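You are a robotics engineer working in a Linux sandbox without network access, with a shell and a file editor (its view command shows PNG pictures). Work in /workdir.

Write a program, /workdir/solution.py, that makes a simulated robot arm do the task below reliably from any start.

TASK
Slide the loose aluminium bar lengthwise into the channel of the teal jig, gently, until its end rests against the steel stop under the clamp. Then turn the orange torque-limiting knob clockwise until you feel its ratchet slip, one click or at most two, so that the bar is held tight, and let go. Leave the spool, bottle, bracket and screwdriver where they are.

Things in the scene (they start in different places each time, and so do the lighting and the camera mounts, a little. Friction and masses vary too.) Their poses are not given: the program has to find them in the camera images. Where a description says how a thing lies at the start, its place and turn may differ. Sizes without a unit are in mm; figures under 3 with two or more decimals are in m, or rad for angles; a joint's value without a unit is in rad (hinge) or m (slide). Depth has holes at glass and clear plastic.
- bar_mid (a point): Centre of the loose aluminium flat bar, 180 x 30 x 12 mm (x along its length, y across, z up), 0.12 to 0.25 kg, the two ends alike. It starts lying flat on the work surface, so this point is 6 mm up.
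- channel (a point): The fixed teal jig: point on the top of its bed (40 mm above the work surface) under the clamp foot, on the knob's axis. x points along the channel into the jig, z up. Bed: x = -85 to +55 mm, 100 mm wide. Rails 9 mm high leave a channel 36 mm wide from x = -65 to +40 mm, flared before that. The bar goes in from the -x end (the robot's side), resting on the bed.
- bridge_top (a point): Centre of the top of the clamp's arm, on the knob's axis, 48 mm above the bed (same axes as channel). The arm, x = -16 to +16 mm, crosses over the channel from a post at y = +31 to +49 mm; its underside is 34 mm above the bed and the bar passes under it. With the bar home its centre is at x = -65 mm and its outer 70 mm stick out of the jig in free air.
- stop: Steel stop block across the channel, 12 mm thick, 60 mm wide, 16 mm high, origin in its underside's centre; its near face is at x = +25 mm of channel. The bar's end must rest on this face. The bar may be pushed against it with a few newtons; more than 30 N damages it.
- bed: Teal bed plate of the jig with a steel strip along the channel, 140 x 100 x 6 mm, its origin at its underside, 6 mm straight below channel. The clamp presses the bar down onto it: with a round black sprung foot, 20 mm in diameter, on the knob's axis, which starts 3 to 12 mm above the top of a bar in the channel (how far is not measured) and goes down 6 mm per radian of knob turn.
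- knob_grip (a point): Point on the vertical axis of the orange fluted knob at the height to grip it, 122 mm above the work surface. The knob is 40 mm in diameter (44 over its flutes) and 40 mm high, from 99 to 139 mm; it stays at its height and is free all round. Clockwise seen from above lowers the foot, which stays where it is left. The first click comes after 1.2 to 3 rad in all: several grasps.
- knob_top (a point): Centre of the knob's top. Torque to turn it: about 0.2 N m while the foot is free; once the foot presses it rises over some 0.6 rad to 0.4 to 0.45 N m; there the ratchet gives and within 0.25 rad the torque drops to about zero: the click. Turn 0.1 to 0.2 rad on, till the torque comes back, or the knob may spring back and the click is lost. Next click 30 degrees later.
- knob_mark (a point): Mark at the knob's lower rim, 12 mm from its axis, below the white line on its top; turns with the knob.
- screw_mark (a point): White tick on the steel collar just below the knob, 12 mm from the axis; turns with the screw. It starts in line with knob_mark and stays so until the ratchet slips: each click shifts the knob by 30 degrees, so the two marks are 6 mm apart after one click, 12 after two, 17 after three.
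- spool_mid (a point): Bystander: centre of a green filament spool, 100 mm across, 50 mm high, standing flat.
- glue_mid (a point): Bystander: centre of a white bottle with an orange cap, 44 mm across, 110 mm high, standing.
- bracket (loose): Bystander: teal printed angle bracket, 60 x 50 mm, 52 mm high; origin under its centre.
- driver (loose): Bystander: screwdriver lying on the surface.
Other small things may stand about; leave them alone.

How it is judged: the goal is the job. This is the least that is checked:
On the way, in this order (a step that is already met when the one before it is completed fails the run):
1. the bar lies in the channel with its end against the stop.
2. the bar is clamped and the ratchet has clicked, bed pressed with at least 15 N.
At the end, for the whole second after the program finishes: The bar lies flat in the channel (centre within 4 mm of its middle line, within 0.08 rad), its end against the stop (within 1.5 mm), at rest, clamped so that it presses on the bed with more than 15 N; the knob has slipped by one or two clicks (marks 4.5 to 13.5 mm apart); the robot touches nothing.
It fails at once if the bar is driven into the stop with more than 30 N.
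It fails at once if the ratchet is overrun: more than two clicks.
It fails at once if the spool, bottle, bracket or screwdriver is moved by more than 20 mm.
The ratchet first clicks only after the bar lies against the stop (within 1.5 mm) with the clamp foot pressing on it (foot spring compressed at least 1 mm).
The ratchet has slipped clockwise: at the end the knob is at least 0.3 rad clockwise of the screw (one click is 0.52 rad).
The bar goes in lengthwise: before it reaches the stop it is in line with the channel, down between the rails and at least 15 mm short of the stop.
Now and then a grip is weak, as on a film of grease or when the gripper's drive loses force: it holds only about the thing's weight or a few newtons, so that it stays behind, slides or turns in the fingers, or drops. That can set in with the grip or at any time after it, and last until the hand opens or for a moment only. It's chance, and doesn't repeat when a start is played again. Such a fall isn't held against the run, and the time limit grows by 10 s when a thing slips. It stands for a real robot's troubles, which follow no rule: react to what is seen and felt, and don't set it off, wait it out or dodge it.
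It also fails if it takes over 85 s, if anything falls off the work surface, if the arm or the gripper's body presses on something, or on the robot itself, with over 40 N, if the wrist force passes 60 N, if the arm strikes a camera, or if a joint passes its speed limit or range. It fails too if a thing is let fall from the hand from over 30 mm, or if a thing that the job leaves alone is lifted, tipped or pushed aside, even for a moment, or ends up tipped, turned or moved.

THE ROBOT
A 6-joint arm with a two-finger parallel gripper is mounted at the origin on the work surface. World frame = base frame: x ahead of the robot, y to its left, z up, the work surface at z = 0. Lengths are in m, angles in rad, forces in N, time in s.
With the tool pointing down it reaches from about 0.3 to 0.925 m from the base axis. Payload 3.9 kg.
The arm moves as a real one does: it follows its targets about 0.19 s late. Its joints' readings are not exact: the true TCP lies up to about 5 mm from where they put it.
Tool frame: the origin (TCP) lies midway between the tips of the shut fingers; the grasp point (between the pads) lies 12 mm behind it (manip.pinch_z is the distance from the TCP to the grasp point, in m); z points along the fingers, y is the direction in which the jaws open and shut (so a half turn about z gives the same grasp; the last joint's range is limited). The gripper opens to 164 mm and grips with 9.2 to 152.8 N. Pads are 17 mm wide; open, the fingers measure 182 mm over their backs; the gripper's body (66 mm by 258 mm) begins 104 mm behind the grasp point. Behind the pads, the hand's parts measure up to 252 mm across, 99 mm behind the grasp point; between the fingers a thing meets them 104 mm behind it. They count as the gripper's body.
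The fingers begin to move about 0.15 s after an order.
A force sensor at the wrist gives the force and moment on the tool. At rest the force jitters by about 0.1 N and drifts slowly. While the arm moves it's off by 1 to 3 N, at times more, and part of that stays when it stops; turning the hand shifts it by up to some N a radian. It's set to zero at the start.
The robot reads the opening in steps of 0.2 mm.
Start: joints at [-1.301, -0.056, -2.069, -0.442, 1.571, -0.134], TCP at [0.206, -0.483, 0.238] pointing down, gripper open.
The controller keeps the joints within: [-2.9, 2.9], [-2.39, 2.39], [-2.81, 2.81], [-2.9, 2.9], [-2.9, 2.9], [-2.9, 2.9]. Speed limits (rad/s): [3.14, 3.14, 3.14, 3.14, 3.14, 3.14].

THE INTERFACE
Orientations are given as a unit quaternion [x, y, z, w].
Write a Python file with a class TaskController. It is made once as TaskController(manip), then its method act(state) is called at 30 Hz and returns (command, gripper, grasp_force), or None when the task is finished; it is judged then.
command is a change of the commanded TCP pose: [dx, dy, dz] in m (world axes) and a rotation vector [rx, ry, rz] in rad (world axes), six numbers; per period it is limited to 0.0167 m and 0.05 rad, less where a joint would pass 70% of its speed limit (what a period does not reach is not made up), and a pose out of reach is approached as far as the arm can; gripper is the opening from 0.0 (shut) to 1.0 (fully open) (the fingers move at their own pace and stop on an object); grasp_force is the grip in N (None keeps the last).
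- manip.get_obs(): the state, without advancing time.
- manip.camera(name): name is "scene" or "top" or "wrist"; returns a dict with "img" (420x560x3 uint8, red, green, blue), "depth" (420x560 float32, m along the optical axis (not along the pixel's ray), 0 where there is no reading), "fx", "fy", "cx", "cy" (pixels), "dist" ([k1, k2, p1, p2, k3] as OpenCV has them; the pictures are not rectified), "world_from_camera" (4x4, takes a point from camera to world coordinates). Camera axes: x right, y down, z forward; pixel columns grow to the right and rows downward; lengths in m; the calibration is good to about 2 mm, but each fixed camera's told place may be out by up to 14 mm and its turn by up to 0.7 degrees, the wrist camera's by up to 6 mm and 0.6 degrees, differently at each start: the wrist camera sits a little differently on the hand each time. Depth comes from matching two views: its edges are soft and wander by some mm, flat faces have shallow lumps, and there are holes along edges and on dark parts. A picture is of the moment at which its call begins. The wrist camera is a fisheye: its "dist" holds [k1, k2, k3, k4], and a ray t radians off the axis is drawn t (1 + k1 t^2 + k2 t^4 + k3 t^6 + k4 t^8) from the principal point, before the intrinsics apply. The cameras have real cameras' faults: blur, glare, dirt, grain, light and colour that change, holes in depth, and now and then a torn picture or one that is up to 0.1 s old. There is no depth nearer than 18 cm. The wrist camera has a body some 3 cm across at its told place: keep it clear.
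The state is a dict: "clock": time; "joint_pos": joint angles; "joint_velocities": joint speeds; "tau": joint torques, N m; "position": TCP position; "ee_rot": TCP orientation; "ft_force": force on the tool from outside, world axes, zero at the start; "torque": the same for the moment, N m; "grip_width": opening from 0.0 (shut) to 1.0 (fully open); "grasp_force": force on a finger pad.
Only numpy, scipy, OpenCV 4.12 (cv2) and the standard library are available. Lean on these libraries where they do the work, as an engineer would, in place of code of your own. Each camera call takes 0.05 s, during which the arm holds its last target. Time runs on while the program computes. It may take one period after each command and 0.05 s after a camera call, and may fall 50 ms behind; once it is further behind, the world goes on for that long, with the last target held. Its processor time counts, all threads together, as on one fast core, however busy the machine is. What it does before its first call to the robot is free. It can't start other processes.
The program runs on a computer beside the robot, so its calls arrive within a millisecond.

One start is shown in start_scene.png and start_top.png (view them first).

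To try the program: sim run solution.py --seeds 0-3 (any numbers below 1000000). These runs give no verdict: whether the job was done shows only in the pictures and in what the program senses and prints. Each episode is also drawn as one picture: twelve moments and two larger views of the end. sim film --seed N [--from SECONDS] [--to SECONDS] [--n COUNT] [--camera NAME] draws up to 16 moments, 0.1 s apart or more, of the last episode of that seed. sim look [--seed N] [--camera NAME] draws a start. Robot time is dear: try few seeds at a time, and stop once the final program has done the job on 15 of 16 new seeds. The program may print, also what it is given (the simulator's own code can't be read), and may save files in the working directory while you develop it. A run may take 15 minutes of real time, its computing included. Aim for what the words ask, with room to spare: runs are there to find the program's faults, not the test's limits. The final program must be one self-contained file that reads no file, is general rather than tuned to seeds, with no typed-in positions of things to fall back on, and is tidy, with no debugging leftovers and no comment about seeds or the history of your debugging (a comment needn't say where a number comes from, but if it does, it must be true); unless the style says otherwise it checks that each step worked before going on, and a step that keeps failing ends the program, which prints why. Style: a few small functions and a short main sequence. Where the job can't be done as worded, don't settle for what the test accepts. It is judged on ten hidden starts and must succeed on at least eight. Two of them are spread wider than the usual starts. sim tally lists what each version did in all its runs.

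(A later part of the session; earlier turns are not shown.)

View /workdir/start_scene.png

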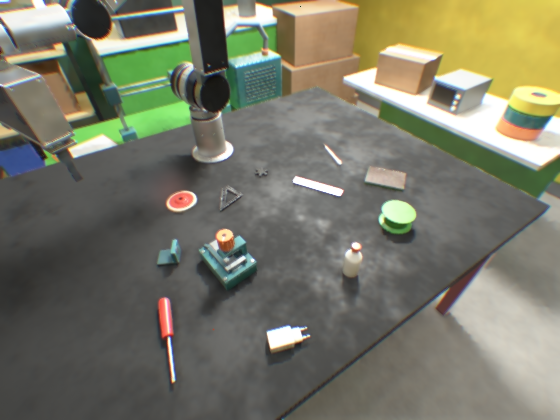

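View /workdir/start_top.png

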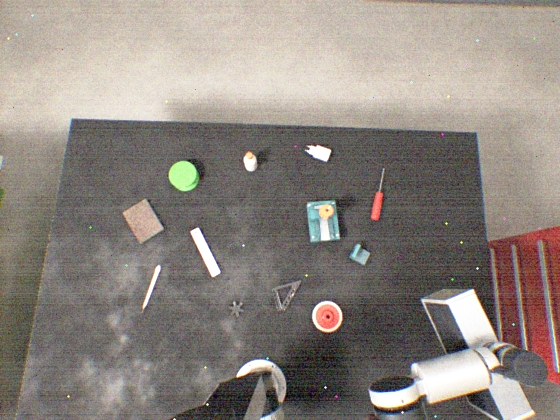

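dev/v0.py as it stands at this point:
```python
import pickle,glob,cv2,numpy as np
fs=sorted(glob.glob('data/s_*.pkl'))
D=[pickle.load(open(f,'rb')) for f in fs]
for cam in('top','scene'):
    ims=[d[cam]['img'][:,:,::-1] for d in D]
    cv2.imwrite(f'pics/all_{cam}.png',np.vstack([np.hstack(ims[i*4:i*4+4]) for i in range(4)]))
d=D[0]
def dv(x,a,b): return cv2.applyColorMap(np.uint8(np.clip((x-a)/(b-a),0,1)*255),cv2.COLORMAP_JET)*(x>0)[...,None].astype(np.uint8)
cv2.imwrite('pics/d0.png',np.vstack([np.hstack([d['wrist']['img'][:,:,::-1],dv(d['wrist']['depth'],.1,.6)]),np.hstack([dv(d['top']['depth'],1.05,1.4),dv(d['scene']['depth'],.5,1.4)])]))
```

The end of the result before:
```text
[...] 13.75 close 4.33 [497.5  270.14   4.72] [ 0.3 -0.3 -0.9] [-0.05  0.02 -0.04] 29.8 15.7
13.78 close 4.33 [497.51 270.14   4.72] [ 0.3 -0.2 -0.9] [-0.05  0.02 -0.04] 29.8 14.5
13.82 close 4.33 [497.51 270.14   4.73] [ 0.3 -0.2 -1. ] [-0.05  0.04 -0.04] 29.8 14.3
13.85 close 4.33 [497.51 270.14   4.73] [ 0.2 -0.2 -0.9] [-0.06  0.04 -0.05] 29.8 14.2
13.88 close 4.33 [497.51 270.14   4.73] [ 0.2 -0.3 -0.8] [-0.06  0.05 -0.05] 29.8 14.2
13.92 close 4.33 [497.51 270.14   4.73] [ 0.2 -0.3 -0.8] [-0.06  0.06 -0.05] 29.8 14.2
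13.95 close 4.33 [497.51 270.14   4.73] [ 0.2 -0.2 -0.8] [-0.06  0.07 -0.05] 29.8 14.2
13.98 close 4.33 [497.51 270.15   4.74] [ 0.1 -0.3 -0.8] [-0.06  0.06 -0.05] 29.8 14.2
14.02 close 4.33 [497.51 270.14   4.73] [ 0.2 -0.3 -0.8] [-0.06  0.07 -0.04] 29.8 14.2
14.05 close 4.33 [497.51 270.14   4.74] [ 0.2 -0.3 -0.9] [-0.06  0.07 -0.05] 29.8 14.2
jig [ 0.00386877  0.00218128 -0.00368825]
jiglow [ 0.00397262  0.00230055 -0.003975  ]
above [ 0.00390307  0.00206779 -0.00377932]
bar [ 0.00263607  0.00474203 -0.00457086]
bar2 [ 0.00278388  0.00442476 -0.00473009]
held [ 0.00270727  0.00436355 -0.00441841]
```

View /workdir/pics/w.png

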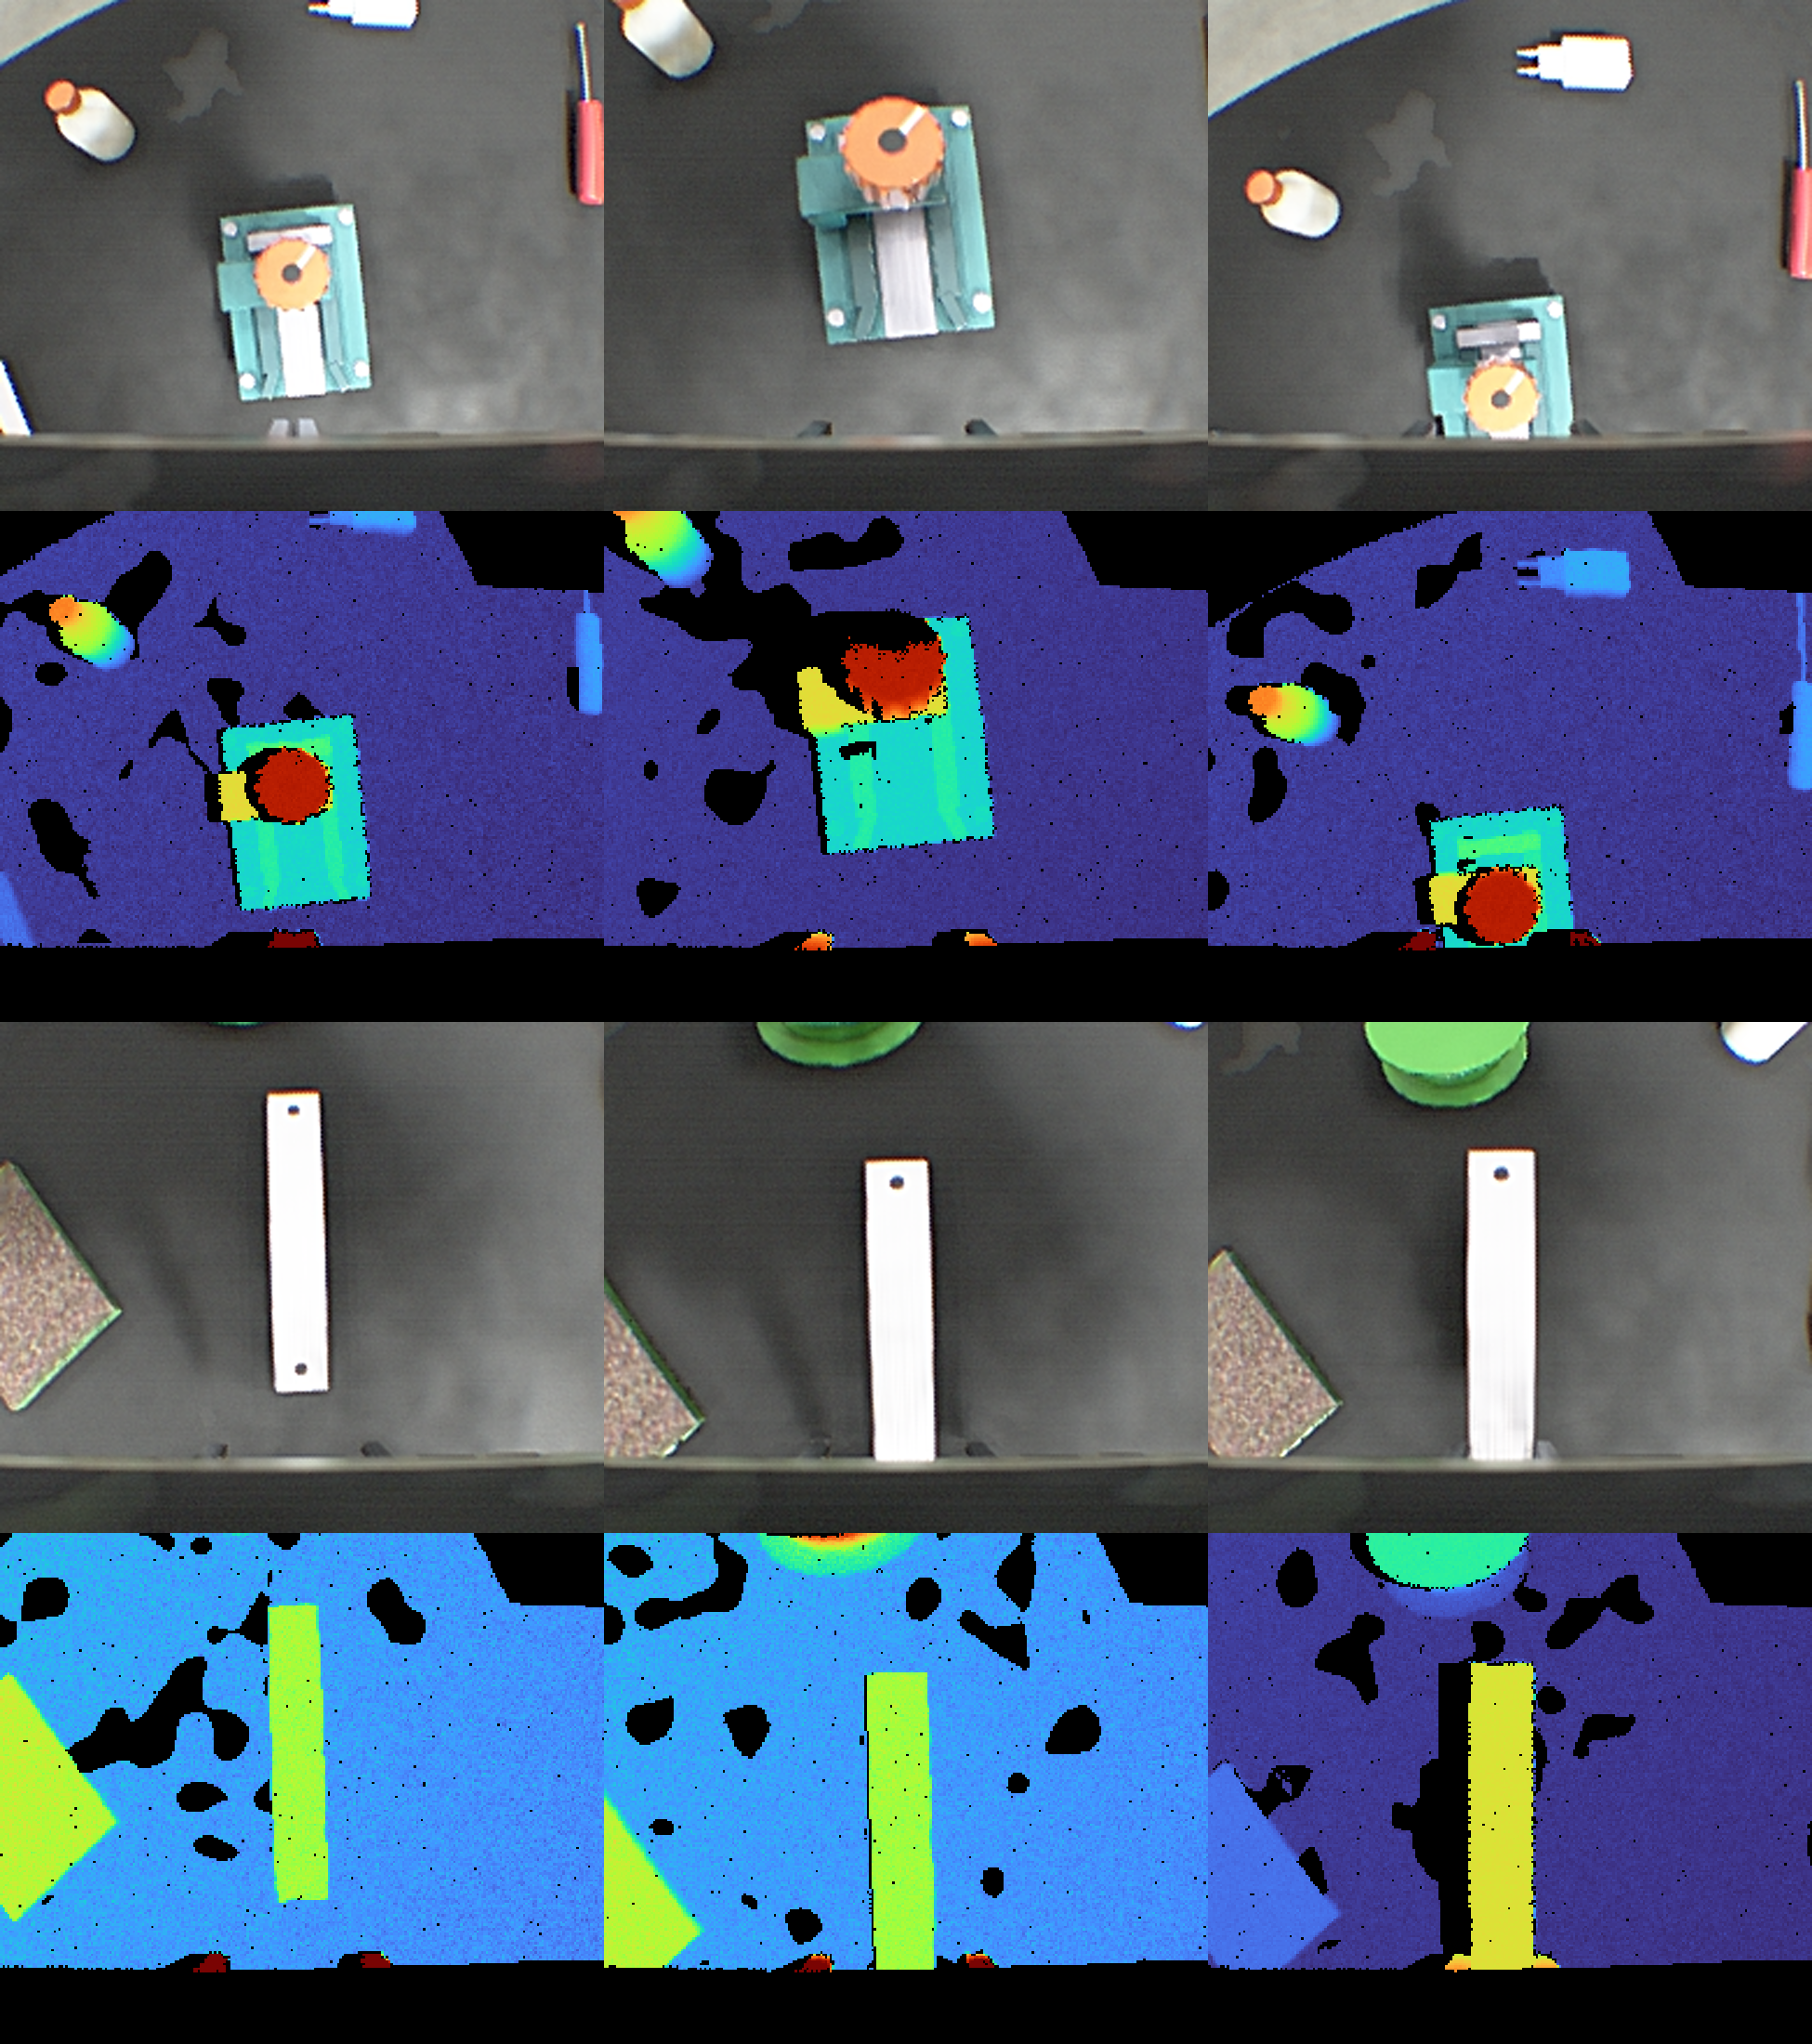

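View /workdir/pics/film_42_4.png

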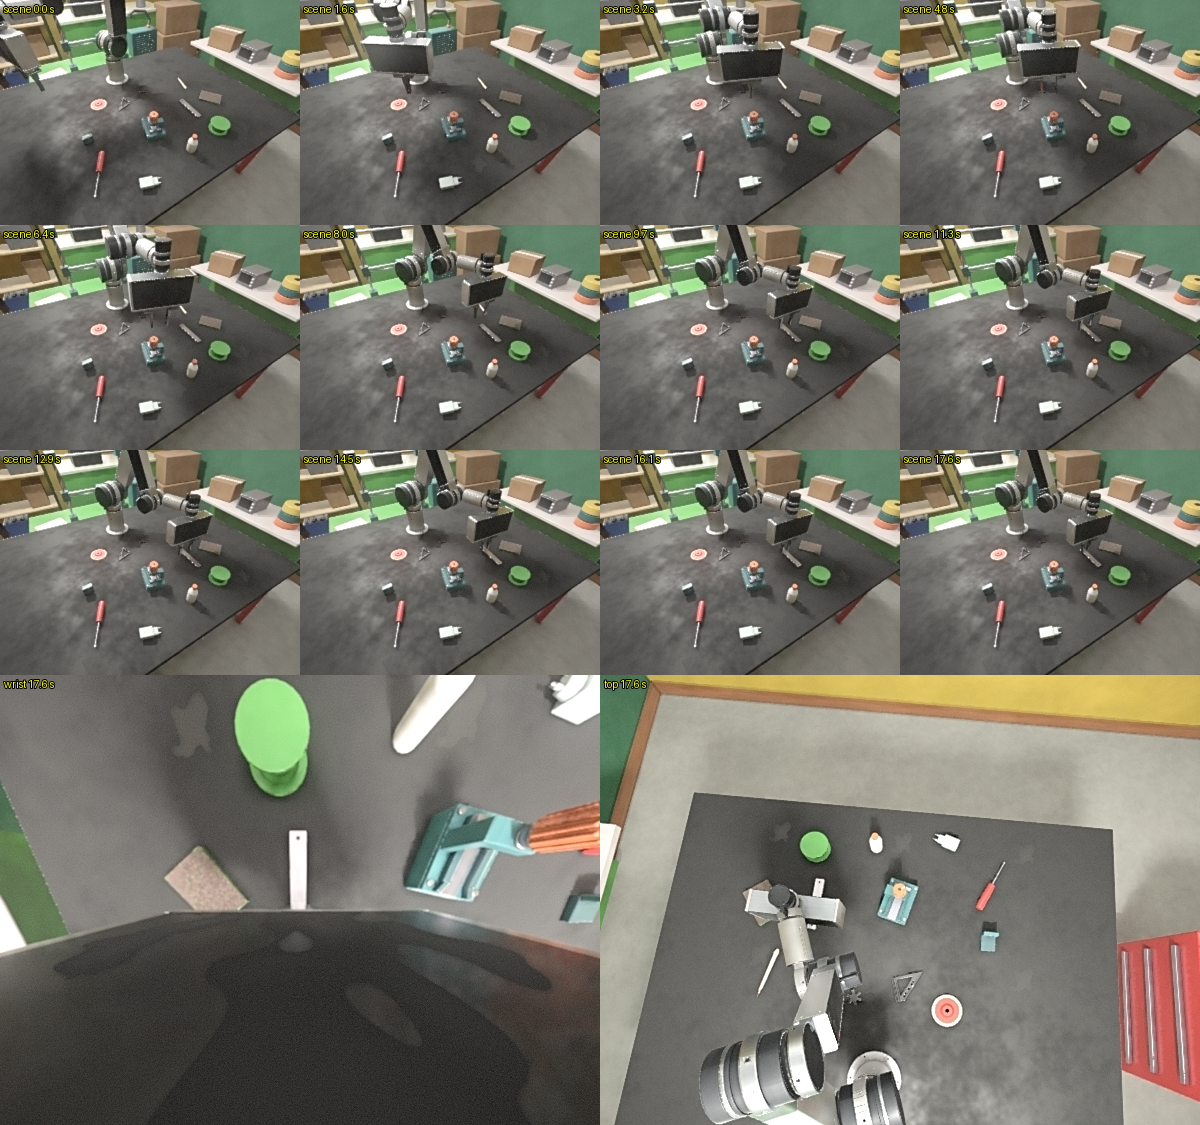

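```bash
cd /workdir; cat > dev/k.py <<'E'
import pickle,glob,numpy as np
from scipy.optimize import least_squares
log,pics=pickle.load(open(sorted(glob.glob('data/e_*'))[-1],'rb'))
q=np.array([l['joint_pos'] for l in log]);p=np.array([l['position'] for l in log])
r=p[:,0]*np.cos(q[:,0])+p[:,1]*np.sin(q[:,0]); t=-p[:,0]*np.sin(q[:,0])+p[:,1]*np.cos(q[:,0])
print(t.mean(),t.std())
a=q[:,1];b=q[:,1]-q[:,2]
Z=r+1j*p[:,2]
A=np.c_[np.ones(len(a)),np.exp(-1j*a),np.exp(-1j*b)]
w=np.linalg.lstsq(A,Z,rcond=None)[0];print(w,np.abs(A@w-Z).max())
for q3 in(-2.81,-2.77,-2.7):
    d=abs(w[1]+w[2]*np.exp(1j*q3)); print(q3,d,[(z,round(w[0].real+np.sqrt(max(d*d-(z-w[0].imag)**2,0)),3)) for z in(0,.045,.065,.1,.15)])
E
python3 dev/k.py
```

```text
0.07009273094324958 7.167375831422256e-05
[ 2.23080614e-01-0.03157533j -2.32654029e-04+0.42293141j
 -1.65807335e-04+0.35564331j] 0.0018613192765101652
-2.81 0.14459229489047892 [(0, np.float64(0.364)), (0.045, np.float64(0.346)), (0.065, np.float64(0.331)), (0.1, np.float64(0.283)), (0.15, np.float64(0.223))]
-2.77 0.158271291889776 [(0, np.float64(0.378)), (0.045, np.float64(0.362)), (0.065, np.float64(0.348)), (0.1, np.float64(0.311)), (0.15, np.float64(0.223))]
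-2.7 0.18268677265770827 [(0, np.float64(0.403)), (0.045, np.float64(0.389)), (0.065, np.float64(0.378)), (0.1, np.float64(0.35)), (0.15, np.float64(0.243))]
```

```bash
cd /workdir; cat > solution.py <<'E'
"""Slide the bar into the jig's channel up to the stop, then tighten the knob by one click.

Things are found by shape in the depth pictures: roughly with the top camera, finely with the
wrist camera. The stop and the click are felt with the wrist sensor. Poses are 4x4 matrices.
The hand's frame is the tool frame turned upright: x towards the camera, y along the jaws, z up.
Steps that move the robot are generators which yield one command per period.
"""
from functools import lru_cache

import cv2
import numpy as np
from numpy.linalg import inv, norm
from scipy.optimize import least_squares
from scipy.spatial.transform import Rotation

cv2.setNumThreads(1)

DT = 1 / 30
FULL_OPENING = 0.164
UPRIGHT = Rotation.from_euler("x", np.pi)

# The bar's frame is at the centre of its underside, the jig's on the table under the knob.
BAR_LENGTH, BAR_WIDTH, BAR_HEIGHT = 0.180, 0.030, 0.012
BED_TOP, BED_CENTRE, BED_HALF = 0.040, -0.015, np.array([0.070, 0.050])
HOME_X = -0.065         # the bar's centre when its end is on the stop
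MOUTH_X = -0.162        # ... when its end is in the flared mouth
OUTSIDE_X = -0.190      # ... when its end is clear of the jig
KNOB_TOP, KNOB_TCP_Z = 0.139, 0.110

LEAN = 0.26             # leaning the hand forward lets it come closer to the base
NEAREST = 0.255         # closest the leaning hand gets to the base at the bed's height
CARRY_Z = 0.062
BAR_OPENING, KNOB_OPENING = 0.060, 0.070
CARRY_GRIP, KNOB_GRIP = 60.0, 60.0
SLIDE_GRIP = 11.0       # so light that the bar slides in the fingers before the stop is harmed


class Failed(Exception):
    """The job cannot go on."""


class Retry(Exception):
    """A step went wrong and can be tried again."""


# ---------------------------------------------------------------- geometry

def frame(x=0.0, y=0.0, z=0.0, yaw=0.0, pitch=0.0):
    return pose_from([x, y, z], Rotation.from_euler("ZY", [yaw, pitch]))


def pose_from(position, rotation):
    pose = np.eye(4)
    pose[:3, :3], pose[:3, 3] = rotation.as_matrix(), position
    return pose


def shifted(pose, x=0.0, y=0.0, z=0.0):
    return frame(x, y, z) @ pose


def at_height(pose, z):
    return shifted(pose, z=z - pose[2, 3])


def yaw_of(pose):
    return np.arctan2(pose[1, 0], pose[0, 0])


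def pitch_of(pose):
    return -np.arcsin(pose[2, 0])


def within(pose, points):
    """The points in the frame of the pose."""
    return (points - pose[:3, 3]) @ pose[:3, :3]


def difference(a, b):
    """Translation and rotation vector from pose a to pose b, in world axes."""
    return np.r_[b[:3, 3] - a[:3, 3], Rotation.from_matrix(b[:3, :3] @ a[:3, :3].T).as_rotvec()]


def stepped(pose, change):
    turn = Rotation.from_rotvec(change[3:]) * Rotation.from_matrix(pose[:3, :3])
    return pose_from(pose[:3, 3] + change[:3], turn)


# ---------------------------------------------------------------- seeing

@lru_cache
def pixel_rays(fisheye, shape, fx, fy, cx, cy, dist):
    pixels = np.dstack(np.meshgrid(np.arange(shape[1]), np.arange(shape[0]))).astype(float)
    undistort = cv2.fisheye.undistortPoints if fisheye else cv2.undistortPoints
    matrix = np.array([[fx, 0, cx], [0, fy, cy], [0, 0, 1]])
    xy = undistort(pixels.reshape(-1, 1, 2), matrix, np.array(dist)).reshape(-1, 2)
    return np.c_[xy, np.ones(len(xy))]


def scan(manip, name, shots=3):
    """World points from the median of some depth pictures, and the camera's place."""
    pictures = [manip.camera(name) for _ in range(shots)]
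    last = pictures[-1]
    rays = pixel_rays(name == "wrist", last["depth"].shape,
                      *(last[key] for key in ("fx", "fy", "cx", "cy")), tuple(last["dist"]))
    depth = np.sort([p["depth"].ravel() for p in pictures], axis=0)[shots // 2]
    good = (depth > 0) & (np.abs(rays[:, 0]) < 1) & (np.abs(rays[:, 1]) < 1.5)
    camera = last["world_from_camera"]
    return (rays[good] * depth[good, None]) @ camera[:3, :3].T + camera[:3, 3], camera[:3, 3]


def levelled(points, eye):
    """The points turned about the eye and lowered to make the table z = 0, and by how much."""
    table = points[::7][np.abs(points[::7, 2]) < 0.03] - eye
    if len(table) < 200:
        raise Retry("the table is not in view")
    basis = np.c_[table[:, :2], np.ones(len(table))]
    plane = np.array([0, 0, np.median(table[:, 2])])
    for tolerance in (0.010, 0.005, 0.003):
        near = np.abs(table[:, 2] - basis @ plane) < tolerance
        plane = np.linalg.lstsq(basis[near], table[near, 2], rcond=None)[0]
    turn = Rotation.from_rotvec([-plane[1], plane[0], 0])
    return turn.apply(points - eye) + [eye[0], eye[1], -plane[2]], eye[2] + plane[2]


def blobs(points, low, high, cell=0.005):
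    """Connected groups of the points between two heights, within the arm's working area."""
    radius = norm(points[:, :2], axis=1)
    points = points[(points[:, 2] > low) & (points[:, 2] < high) & (radius > 0.15) & (radius < 1)]
    cells = tuple(((points[:, :2] + 1) / cell).astype(int).T)
    grid = np.zeros((int(2 / cell) + 1,) * 2, np.uint8)
    grid[cells] = 1
    labels = cv2.connectedComponents(grid)[1][cells]
    return [points[labels == k] for k in np.flatnonzero(np.bincount(labels) > 25)]


def extent(values):
    """Ends of an evenly filled range, ignoring strays."""
    low, high = np.percentile(values, [2, 98])
    return low - (high - low) / 48, high + (high - low) / 48


def fit_rectangle(points, guess, half):
    """Flat pose near the guess at which a rectangle of known size best contains the points."""
    points = within(guess, points[::len(points) // 3000 + 1])

    def outside(v):
        xy = within(frame(v[0], v[1], yaw=v[2]), points)[:, :2]
        return np.maximum(np.abs(xy) - (half - 0.0015), 0).ravel()

    v = least_squares(outside, np.zeros(3), loss="soft_l1", f_scale=0.002,
                      x_scale=[0.001, 0.001, 0.02], max_nfev=25).x
    return guess @ frame(v[0], v[1], yaw=v[2])


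def find_knob(points):
    """Centre of the knob's top: a disc at the knob's height with the jig's bed round it."""
    bed = points[np.abs(points[:, 2] - BED_TOP) < 0.012]
    for blob in blobs(points, KNOB_TOP - 0.012, KNOB_TOP + 0.012):
        centre = blob.mean(axis=0)
        spread = np.median(norm((blob - centre)[:, :2], axis=1))
        if 0.010 < spread < 0.020 and np.sum(norm((bed - centre)[:, :2], axis=1) < 0.06) > len(blob):
            return centre
    raise Retry("the knob is not in view")


def find_jig(points):
    knob = find_knob(points)
    bed = min(blobs(points, BED_TOP - 0.005, KNOB_TOP + 0.012),
              key=lambda blob: norm((blob - knob)[:, :2], axis=1).min())
    bed = bed[bed[:, 2] < BED_TOP + 0.02]
    centre, _, angle = cv2.minAreaRect(bed[:, :2].astype(np.float32))
    fits = [fit_rectangle(bed, frame(*centre, yaw=np.radians(angle + turn)), BED_HALF)
            @ frame(-BED_CENTRE) for turn in (0, 90, 180, 270)]

    def misfit(jig):
        beyond = np.abs(within(jig @ frame(BED_CENTRE), bed)[:, :2]) - BED_HALF
        return norm(within(jig, knob)[:2]) + np.percentile(beyond.max(axis=1), 98).clip(0)

    jig = min(fits, key=misfit)
    if misfit(jig) > 0.010:
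        raise Retry("the jig does not match its shape")
    return jig


def strip_pose(points):
    """Pose of the bar's underside from points on its top face, x pointing away from the robot."""
    centre = points.mean(axis=0)
    axis = np.linalg.eigh(np.cov(points[:, :2].T))[1][:, 1]
    axis *= np.sign(axis @ centre[:2])
    pose = frame(*centre, yaw=np.arctan2(axis[1], axis[0]))
    x, _, z = within(pose, points).T
    line = least_squares(lambda v: np.polyval(v, x) - z, [0, np.median(z)],
                         loss="cauchy", f_scale=0.001).x
    return pose @ frame(z=line[1], pitch=-np.arctan(line[0])) @ frame(z=-BAR_HEIGHT)


def top_face(bar, points, tolerance=0.003):
    return points[np.abs(within(bar, points)[:, 2] - BAR_HEIGHT) < tolerance]


def find_bar(points, jig):
    """Pose of the bar, lying on the table or leaning on the jig."""
    def off_jig(p, margin):
        return (np.abs(within(jig @ frame(BED_CENTRE), p)[:, :2]) > BED_HALF + margin).any(axis=1)

    found = []
    for blob in blobs(points[off_jig(points, 0.006)], 0.007, 0.07):
        if not 0.07 < norm(np.ptp(blob[:, :2], axis=0)) < 0.23:
            continue
        pose = strip_pose(blob[::len(blob) // 1000 + 1])
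        face = top_face(pose, blob, 0.004)
        if len(face) < 0.5 * len(blob):
            continue
        (rear, front), (right, left) = map(extent, within(pose, face).T[:2])
        leaning = pitch_of(pose) < -0.15 and not off_jig(face, 0.015).all()
        pose = pose @ frame(rear + BAR_LENGTH / 2 if leaning else (rear + front) / 2)
        misfit = (abs(left - right - BAR_WIDTH) + abs((pose @ frame(-BAR_LENGTH / 2))[2, 3])
                  + (0 if leaning else abs(front - rear - BAR_LENGTH) / 2))
        found.append((misfit, pose, face, leaning))
    misfit, pose, face, leaning = min(found, key=lambda f: f[0], default=(np.inf,) + (None,) * 3)
    if misfit > 0.012:
        raise Retry("the bar is not in view")
    fit = fit_rectangle(face, pose, np.array([1.0 if leaning else BAR_LENGTH / 2, BAR_WIDTH / 2]))
    return fit if leaning else frame(*fit[:2, 3], yaw=yaw_of(fit))


def find_held_bar(points, expected):
    """Pose of the bar in the hand. Its end is too near for depth, so x stays as expected."""
    x, y, z = within(expected, points).T
    near = points[(x > -0.03) & (x < 0.09) & (np.abs(y) < 0.028) & (np.abs(z - BAR_HEIGHT) < 0.012)]
    if len(near) < 400 or np.ptp(within(expected, near)[:, 0]) < 0.05:
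        raise Retry("the bar has slipped in the fingers")
    near = near[::len(near) // 1000 + 1]
    pose = strip_pose(near)
    pose = fit_rectangle(top_face(pose, near), pose, np.array([1.0, BAR_WIDTH / 2]))
    if norm(difference(expected, pose)[3:]) > 0.07:
        raise Retry("the bar has turned in the fingers")
    return pose @ frame(within(pose, expected[:3, 3])[0])


def seated_offset(points, jig):
    """How far the bar's overhanging end is from its place at home, along and across."""
    local = within(jig, points)
    x, y, z = local.T
    tail = local[(x < -0.095) & (x > -0.2) & (np.abs(y) < 0.03)
                 & (np.abs(z - BED_TOP - BAR_HEIGHT) < 0.003)]
    if len(tail) < 200:
        raise Retry("the bar is not lying in the channel")
    return extent(tail[:, 0])[0] - (HOME_X - BAR_LENGTH / 2), np.mean(extent(tail[:, 1]))


# ---------------------------------------------------------------- the arm

class Arm:
    def __init__(self, manip):
        self.manip = manip
        self.state = manip.get_obs()
        self.target = self.pose
        self.opening, self.grip = BAR_OPENING, CARRY_GRIP
        self.camera_z_error = None

    @property
    def pose(self):
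        return pose_from(self.state["position"], Rotation.from_quat(self.state["ee_rot"]) * UPRIGHT)

    @property
    def width(self):
        return self.state["grip_width"] * FULL_OPENING

    @property
    def force(self):
        return np.array(self.state["ft_force"])

    def step(self, target):
        change, self.target = difference(self.target, target), target
        yield change, self.opening / FULL_OPENING, self.grip

    def wait(self, seconds):
        """Hold still. Returns the mean force and moment."""
        readings = []
        for _ in range(round(seconds / DT)):
            yield from self.step(self.target)
            readings.append(np.r_[self.force, self.state["torque"]])
        return np.mean(readings, axis=0)

    def glide(self, goal, speed=0.2, watch=None, limit=12.0):
        """Go straight to the goal, backing off if something is in the way."""
        start, before = self.target, self.force
        change = difference(start, goal)
        count = int(max(norm(change[:3]) / speed, norm(change[3:]) / 0.8, 0.3) / DT)
        for share in (1 - np.cos(np.linspace(0, np.pi, count + 1)[1:])) / 2:
            yield from self.step(stepped(start, share * change))
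            if norm(self.force - before) > limit:
                yield from self.back_off(change[:3], 0.002)
                raise Retry("the hand met resistance")
            if watch:
                watch()

    def back_off(self, direction, distance):
        """Take back what the arm has not yet followed, and a little more."""
        back = self.pose[:3, 3] - self.target[:3, 3] - distance * direction / max(norm(direction), 1e-9)
        yield from self.step(shifted(self.target, *np.clip(back, -0.009, 0.009)))

    def move(self, goal, speed=0.2, **guards):
        """Glide to the goal and come to rest, making up what the controller left out."""
        for _ in range(3):
            yield from self.glide(goal, speed, **guards)
            yield from self.wait(0.45)
            error = difference(self.pose, goal)
            if norm(error[:3]) < 0.002 and norm(error[3:]) < 0.01:
                return
            yield from self.wait(0.3)
            self.target = self.pose
        raise Retry("a pose is out of reach")

    def feel(self, direction, travel, threshold):
        """Creep along the direction until something pushes back. Returns whether it did."""
        rest = (yield from self.wait(0.15))[:3]
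        for _ in range(int(travel / (0.002 * DT))):
            yield from self.step(shifted(self.target, *(direction * 0.002 * DT)))
            if (rest - self.force) @ direction > threshold:
                yield from self.step(shifted(self.target, *(direction * -0.0004)))
                return True
        return False

    def fingers(self, opening, grip=None):
        self.opening, self.grip = opening, grip or self.grip
        yield from self.wait(0.3)
        for _ in range(20):
            before = self.width
            yield from self.wait(0.1)
            if abs(self.width - before) < 0.0005:
                return

    def look(self, shots=3):
        """Levelled wrist points, and the table's height as that camera reports it."""
        return levelled(*scan(self.manip, "wrist", shots))


def retried(what, tries, step):
    """Run step(attempt) until it works."""
    for attempt in range(tries):
        try:
            return (yield from step(attempt))
        except Retry as trouble:
            print(f"{what}: {trouble}")
            reason = trouble
    raise Failed(f"{what} failed {tries} times: {reason}")


# ---------------------------------------------------------------- looking around

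def survey(arm):
    """Rough jig and bar poses and the points of all other things, from the top camera."""
    yield from arm.wait(0.1)
    points, _ = levelled(*scan(arm.manip, "top"))
    jig = find_jig(points)
    bar = find_bar(points, jig)
    things = np.vstack(blobs(points, 0.008, 0.16))
    x, y, _ = within(bar, things).T
    return jig, bar, things[(np.abs(x) > BAR_LENGTH / 2 + 0.008) | (np.abs(y) > BAR_WIDTH / 2 + 0.008)]


def view_jig(arm, rough, attempt=0):
    """Fine jig pose, and the points it was found in."""
    yield from arm.move(rough @ frame(-0.115, 0.012 * attempt, 0.175, pitch=LEAN), 0.3)
    points, _ = arm.look()
    return find_jig(points), points


def view_bar(arm, rough, jig, attempt):
    """Fine bar pose, and the table's height as the wrist camera reports it."""
    spot = frame(*rough[:2, 3], yaw=yaw_of(rough)) @ frame(-0.05, 0.015 * attempt, 0.16, pitch=LEAN)
    yield from arm.move(spot, 0.3)
    points, table = arm.look()
    return find_bar(points[norm((points - rough[:3, 3])[:, :2], axis=1) < 0.14], jig), table


# ---------------------------------------------------------------- the bar

def grasp_at(bar, along, lean):
    point = (bar @ frame(along, z=0.004))[:3, 3]
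    return frame(*point, yaw=yaw_of(bar), pitch=lean)


def is_free(hand, things):
    """Whether the open hand can come down to this low pose without touching anything."""
    if norm(hand[:2, 3]) < 0.39 - 0.39 * pitch_of(hand):
        return False
    local = within(hand, things)
    boxes = [((0, 0, 0.055), (0.010, BAR_OPENING / 2 + 0.012, 0.055)),      # fingers
             ((0, 0, 0.190), (0.033, 0.129, 0.080))]                        # body
    return all(norm(np.maximum(np.abs(local - centre) - half, 0), axis=1).min() > 0.010
               for centre, half in boxes)


def feeding_grasp(bar, things):
    """A grasp from which the bar can be slid all the way home, if there is room for one."""
    hands = [grasp_at(bar, along, LEAN) for along in (-0.050, -0.065)]
    return next((h for h in hands if is_free(h, things) and abs(pitch_of(bar)) < 0.05), None)


def any_grasp(bar, things):
    hands = [grasp_at(bar, along, lean) for along in (0, -0.025, 0.025, -0.05, 0.05, -0.07, 0.07)
             for lean in (0, LEAN)]
    hand = next((h for h in hands if is_free(h, things)), None)
    if hand is None:
        raise Failed("there is no room to grasp the bar")
    return hand


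def resting_place(bar, things):
    """The nearest clear place beside the bar where it can be taken with a feeding grasp."""
    for side in sorted(np.arange(-0.12, 0.13, 0.02), key=abs):
        place = bar @ frame(y=side)
        x, y, _ = within(place, things).T
        crowded = np.any((np.abs(x) < BAR_LENGTH / 2 + 0.015) & (np.abs(y) < BAR_WIDTH / 2 + 0.02))
        if not crowded and all(feeding_grasp(place @ frame(y=d), things) is not None
                               for d in (-0.01, 0.01)):
            return place
    return bar


def close_on_bar(arm, grip):
    yield from arm.fingers(0, grip)
    if abs(arm.width - BAR_WIDTH) > 0.003:
        raise Retry("the fingers did not close on the bar")


def pick(arm, bar, hand, table):
    """Grasp the bar. Returns its pose in the hand and the table's height in the arm's terms."""
    yield from arm.glide(shifted(hand, z=0.04))
    if arm.camera_z_error is None:
        corner = 0.0085 * np.sin(pitch_of(hand))
        yield from arm.move(at_height(hand, min(table + 0.008, 0.006) + corner), 0.05)
        if not (yield from arm.feel(np.array([0, 0, -1.0]), 0.016, 2.5)):
            raise Retry("the fingertips did not find the table")
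        arm.camera_z_error = arm.pose[2, 3] - corner - table
    floor = table + arm.camera_z_error
    yield from arm.move(shifted(hand, z=floor), 0.05)
    yield from close_on_bar(arm, CARRY_GRIP)
    return inv(hand) @ bar, floor


def held_bar(arm, held, shots):
    """The bar's pose as the wrist camera sees it in the hand."""
    if abs(arm.width - BAR_WIDTH) > 0.003:
        raise Retry("the bar has dropped")
    points, table = arm.look(shots)
    return find_held_bar(points, shifted(arm.pose @ held, z=-table - arm.camera_z_error))


def carry(arm, held, route, trail):
    """Follow the route while watching the bar, noting the way back in the trail."""
    last = arm.state["clock"]

    def watch():
        nonlocal last
        if arm.state["clock"] > last + 0.5:
            last = arm.state["clock"]
            x, y, z = within(arm.pose @ held, scan(arm.manip, "wrist", 1)[0]).T
            if np.sum((x > -0.01) & (x < 0.09) & (np.abs(y) < 0.025) & (np.abs(z - BAR_HEIGHT) < 0.018)) < 600:
                raise Retry("the bar has slipped in the fingers")

    for hand in route:
        yield from arm.glide(hand, 0.15, watch)
        trail.append(hand)


def route_to_mouth(hand, held, jig):
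    """Up, back until the bar's end is clear of the jig, across, and forward over the mouth."""
    def above(x, y):
        while norm((jig @ frame(x, y) @ inv(held))[:2, 3]) < NEAREST:
            x += 0.005
        if x > -0.125:
            raise Failed("the jig is too near the robot")
        return jig @ frame(x, y, CARRY_Z) @ inv(held)

    x, y, _ = within(jig, (hand @ held)[:3, 3])
    return [shifted(hand, z=CARRY_Z), above(OUTSIDE_X, y), above(OUTSIDE_X, 0), above(MOUTH_X, 0)]


def put_down(arm, route, hand):
    """Take the bar, if it is still held, along the route, lay it down at the pose and let go."""
    if abs(arm.width - BAR_WIDTH) < 0.003:
        arm.grip = CARRY_GRIP
        for waypoint in route:
            yield from arm.glide(waypoint, 0.15)
        yield from arm.glide(shifted(hand, z=0.012), 0.08)
        arm.grip = SLIDE_GRIP
        yield from arm.move(shifted(hand, z=0.001), 0.02)
    yield from arm.fingers(BAR_OPENING)


def push_home(arm, jig):
    """Creep up to the stop, let go and look. Returns whether the bar is home."""
    felt = yield from arm.feel(jig[:3, 0], 0.010, 3.0)
    yield from arm.wait(0.3)
    yield from arm.fingers(BAR_OPENING)
    released = arm.target
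    yield from arm.glide(at_height(released, 0.175))
    seen, points = yield from retried("viewing the jig", 3, lambda n: view_jig(arm, jig, n))
    along, across = seated_offset(points, seen)
    print(f"stop felt: {felt}; bar seen {along * 1000:.1f} mm along, {across * 1000:.1f} mm across from home")
    return felt and abs(along) < 0.002, released, along


def feed(arm, held, jig):
    """From above the mouth: lay the bar's end on the bed and slide it up to near the stop."""
    yield from arm.move(arm.target)
    bar = held_bar(arm, held, 3)
    held = inv(arm.pose) @ bar

    def hand(x):
        return jig @ frame(x, z=BED_TOP + 0.0005, pitch=0.004) @ inv(held)

    start = within(jig, bar[:3, 3])[0]
    yield from arm.move(hand(start), 0.04, limit=6)
    arm.grip = SLIDE_GRIP
    yield from arm.glide(hand(HOME_X - 0.020), 0.04, limit=6)
    yield from arm.move(hand(HOME_X - 0.004), 0.012, limit=6)


def load_bar(arm, jig, rough, things, rest):
    """One try at taking the bar from where it lies to the stop."""
    for _ in range(2):
        bar, table = yield from retried("viewing the bar", 3, lambda n: view_bar(arm, rough, jig, n))
        hand = feeding_grasp(bar, things)
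        if hand is not None:
            break
        hand = any_grasp(bar, things)
        held, floor = yield from pick(arm, bar, hand, table)
        down = shifted(rest @ inv(held), z=floor)
        yield from put_down(arm, [shifted(hand, z=CARRY_Z), shifted(down, z=CARRY_Z)], down)
        yield from arm.glide(at_height(arm.target, 0.16))
        rough = rest
    else:
        raise Retry("there is no room for a grasp near the bar's end")
    held, floor = yield from pick(arm, bar, hand, table)
    start, trail = arm.target, []
    try:
        yield from carry(arm, held, route_to_mouth(start, held, jig), trail)
        yield from feed(arm, held, jig)
    except Retry:
        yield from put_down(arm, trail[::-1], start)
        raise
    for _ in range(3):
        home, hand, along = yield from push_home(arm, jig)
        if home:
            return
        yield from arm.move(hand @ inv(frame(pitch=LEAN)) @ frame(-0.002, pitch=LEAN), 0.12)
        yield from close_on_bar(arm, SLIDE_GRIP)
    raise Failed("the bar does not come to rest on the stop")


# ---------------------------------------------------------------- the knob

def find_axis(arm, jig):
    """The knob's axis from two views with the hand turned, which cancels the camera's offset."""
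    seen, turns = [], []
    for yaw in np.arctan2(jig[1, 3], jig[0, 3]) + np.array([-0.1, 1.9]):
        yield from arm.move(frame(*jig[:2, 3], 0.18, yaw) @ frame(-0.025))
        points, eye = scan(arm.manip, "wrist")
        level, _ = levelled(points, eye)
        offset = level - find_knob(level)
        top = points[(norm(offset[:, :2], axis=1) < 0.03) & (offset[:, 2] > -0.003) & (offset[:, 2] < 0.01)]
        seen.append(complex(*top[:, :2].mean(axis=0)))
        turns.append(np.exp(1j * yaw_of(arm.pose)))
    error = (seen[0] - seen[1]) / (turns[0] - turns[1])
    axis = seen[0] - error * turns[0]
    print("cam err", error)
    return frame(axis.real, axis.imag, KNOB_TCP_Z, yaw)


def tighten(arm, grasp):
    yield from arm.fingers(KNOB_OPENING)
    yield from arm.glide(at_height(grasp, 0.17))
    yield from arm.move(grasp, 0.08)
    rest = yield from arm.wait(0.2)
    yield from arm.fingers(0, 15)
    arm.grip = KNOB_GRIP
    yield from arm.wait(0.2)
    peak, trough = 0, None
    for i in range(400):
        yield from arm.step(arm.target @ frame(yaw=-0.4 * DT))
        torque = arm.state["torque"][2] - rest[5]
        peak = max(peak, torque)
        if peak > 0.35 and torque < 0.08 and trough is None:
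            trough = i
        if trough and i > trough + 8:
            break
    yield from arm.wait(0.5)
    yield from arm.fingers(KNOB_OPENING)
    yield from arm.move(at_height(arm.target, 0.18))


# ---------------------------------------------------------------- the job

def job(arm):
    rough_jig, bar, things = yield from retried("the survey", 3, lambda n: survey(arm))
    jig, _ = yield from retried("viewing the jig", 3, lambda n: view_jig(arm, rough_jig, n))
    align = shifted(np.eye(4), *(jig - rough_jig)[:3, 3])
    things, bar = things + align[:3, 3], align @ bar
    rest = resting_place(bar, things)

    def loading(attempt):
        rough = bar
        if attempt:
            yield from arm.fingers(BAR_OPENING)
            yield from arm.glide(at_height(arm.target, 0.175))
            yield from arm.move(jig @ frame(0.0, -0.3, 0.2), 0.3)
            rough = align @ find_bar(levelled(*scan(arm.manip, "top"))[0], rough_jig)
        yield from load_bar(arm, jig, rough, things, rest)

    yield from retried("loading the bar", 4, loading)
    grasp = yield from retried("finding the knob's axis", 2, lambda n: find_axis(arm, jig))
    yield from tighten(arm, grasp)


class TaskController:
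    def __init__(self, manip):
        self.arm = Arm(manip)
        self.steps = job(self.arm)

    def act(self, state):
        self.arm.state = state
        try:
            return next(self.steps, None)
        except (Failed, Retry) as reason:
            print(f"Giving up: {reason}")
            return None
E
cat > dev/wrap.py <<'E'
# logging wrapper round solution.py (development only)
import sys,pickle,time,importlib.util,numpy as np,os,traceback
spec=importlib.util.spec_from_file_location('sol','/workdir/solution.py');S=importlib.util.module_from_spec(spec);spec.loader.exec_module(S)
class M:
    def __init__(s,m): s.m=m; s.pics=[]; s.pinch_z=m.pinch_z; s.c=None
    def get_obs(s): return s.m.get_obs()
    def camera(s,n):
        c=s.m.camera(n); s.pics.append((n,s.c.arm.state,c)); return c
def stack(g):
    o=[]
    while g is not None and hasattr(g,'gi_code'): o.append(g.gi_code.co_name); g=g.gi_yieldfrom
    return [x for x in o if x not in('step','retried','job')]
class TaskController:
    def __init__(s,m):
        s.m=M(m); s.c=S.TaskController(s.m); s.m.c=s.c; s.log=[]; s.f='/workdir/data/r_%d.pkl'%(time.time()*1000+os.getpid()%7); print(s.f)
        S.print=lambda *a:print('%.1f'%s.c.arm.state['clock'],*a)
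    def hook(s,st,out,tag): return out
    def act(s,st):
        try: out=s.c.act(st)
        except Exception: traceback.print_exc(file=sys.stdout); out=None
        tag=stack(s.c.steps)
        s.log.append(dict(st,target=s.c.arm.target,tag=tag,grip=s.c.arm.grip,opening=s.c.arm.opening))
        if out is not None: out=s.hook(st,out,tag)
        if out is None or np.linalg.norm(st['ft_force'])>40 or st['clock']>84.9 and not hasattr(s,'d'):
            s.d=1; pickle.dump((s.log,s.m.pics),open(s.f,'wb'))
        return out
E
cat > dev/t1.py <<'E'
import pickle,glob,sys,time
sys.path.insert(0,'.')
from solution import *
class M:
    def __init__(s,d): s.d=d
    def camera(s,n): return s.d[n]
for f in sorted(glob.glob('data/s_*.pkl')):
    d=pickle.load(open(f,'rb'));t=time.process_time()
    try:
        P,_=levelled(*scan(M(d),'top'));j=find_jig(P);b=find_bar(P,j)
        things = np.vstack(blobs(P, 0.008, 0.16)); x, y, _ = within(b, things).T
        things=things[(np.abs(x) > BAR_LENGTH / 2 + 0.008) | (np.abs(y) > BAR_WIDTH / 2 + 0.008)]
        g=feeding_grasp(b,things)
        print(j[:2,3].round(3),round(yaw_of(j),2),b[:2,3].round(3),round(yaw_of(b),2),None if g is None else within(b,g[:3,3])[0].round(3),within(b,resting_place(b,things)[:3,3])[1].round(2),round(time.process_time()-t,2))
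    except Retry as e: print(f,e)
E
OMP_NUM_THREADS=1 python3 dev/t1.py
```

```text
[ 0.513 -0.054] 0.23 [0.491 0.077] -0.1 -0.065 0.0 0.14
[ 0.653 -0.209] -0.29 [0.521 0.113] 0.25 -0.05 0.0 0.1
[ 0.623 -0.137] -0.26 [0.453 0.277] -0.0 -0.05 0.0 0.11
[ 0.561 -0.11 ] 0.01 [0.452 0.067] -0.31 -0.05 0.0 0.12
[ 0.599 -0.022] -0.23 [0.552 0.266] -0.04 -0.05 0.0 0.11
[ 0.634 -0.161] -0.15 [0.529 0.037] -0.55 -0.05 0.0 0.1
[ 0.554 -0.027] -0.18 [0.484 0.138] -0.06 -0.05 0.0 0.12
[ 0.616 -0.137] -0.09 [0.5   0.166] 0.17 -0.05 0.0 0.11
[ 0.523 -0.101] 0.13 [0.473 0.066] -0.29 -0.05 0.0 0.1
[ 0.573 -0.042] 0.14 [0.51  0.235] 0.48 -0.05 0.0 0.1
[ 0.601 -0.206] -0.2 [0.46 0.05] -0.0 -0.05 0.0 0.11
[ 0.644 -0.199] -0.26 [0.468 0.15 ] -0.6 -0.05 0.0 0.1
[ 0.521 -0.002] -0.18 [0.533 0.217] -0.33 -0.05 0.0 0.1
[ 0.61  -0.176] -0.13 [0.491 0.264] -0.24 -0.05 0.0 0.1
[ 0.59  -0.119] -0.26 [0.465 0.183] -0.19 -0.05 0.0 0.09
[ 0.567 -0.058] 0.19 [0.616 0.249] 0.61 -0.05 0.0 0.11
[ 0.539 -0.024] -0.11 [0.565 0.173] 0.59 -0.05 0.0 0.11
[0.545 0.018] -0.27 [0.506 0.24 ] 0.15 -0.05 0.0 0.11
[ 0.553 -0.125] -0.25 [0.523 0.264] 0.24 -0.05 0.0 0.11
[ 0.579 -0.132] -0.07 [0.445 0.285] 0.45 -0.05 0.0 0.1
[ 0.621 -0.184] -0.28 [0.577 0.21 ] -0.26 -0.05 0.0 0.12
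[ 0.647 -0.087] 0.0 [0.42  0.108] 0.32 -0.05 0.0 0.1
[ 0.515 -0.253] 0.04 [0.479 0.109] 0.32 -0.05 0.0 0.11
[ 0.558 -0.121] -0.24 [0.609 0.293] -0.0 -0.05 0.0 0.1
[ 0.571 -0.075] -0.01 [0.533 0.141] -0.13 -0.05 0.0 0.1
[ 0.493 -0.291] -0.03 [0.521 0.19 ] 0.52 -0.05 0.0 0.11
[ 0.646 -0.127] 0.09 [0.516 0.144] -0.53 -0.05 0.0 0.11
[ 0.64  -0.195] -0.09 [0.515 0.296] -0.3 -0.05 0.0 0.1
[ 0.503 -0.112] -0.12 [0.458 0.149] 0.18 -0.05 0.0 0.1
[ 0.606 -0.148] -0.24 [0.561 0.278] 0.34 -0.05 0.0 0.1
[ 0.55  -0.203] -0.06 [0.618 0.174] -0.28 -0.05 0.0 0.1
[ 0.558 -0.182] 0.02 [0.448 0.17 ] -0.27 -0.05 0.0 0.11
[ 0.671 -0.033] -0.14 [0.497 0.242] 0.01 -0.05 0.0 0.09
[ 0.577 -0.11 ] -0.18 [0.596 0.235] 0.05 -0.05 0.0 0.1
[ 0.582 -0.129] 0.04 [0.535 0.166] 0.43 -0.05 0.0 0.09
[ 0.586 -0.233] 0.25 [0.526 0.038] 0.41 -0.05 0.0 0.1
[ 0.539 -0.169] 0.1 [0.471 0.231] -0.21 -0.05 0.0 0.09
[ 0.64 -0.26] -0.08 [0.522 0.236] 0.4 -0.05 0.0 0.1
[ 0.581 -0.255] 0.04 [0.614 0.083] -0.26 -0.05 0.0 0.11
[ 0.563 -0.019] -0.11 [0.539 0.167] -0.39 -0.05 0.0 0.1
```

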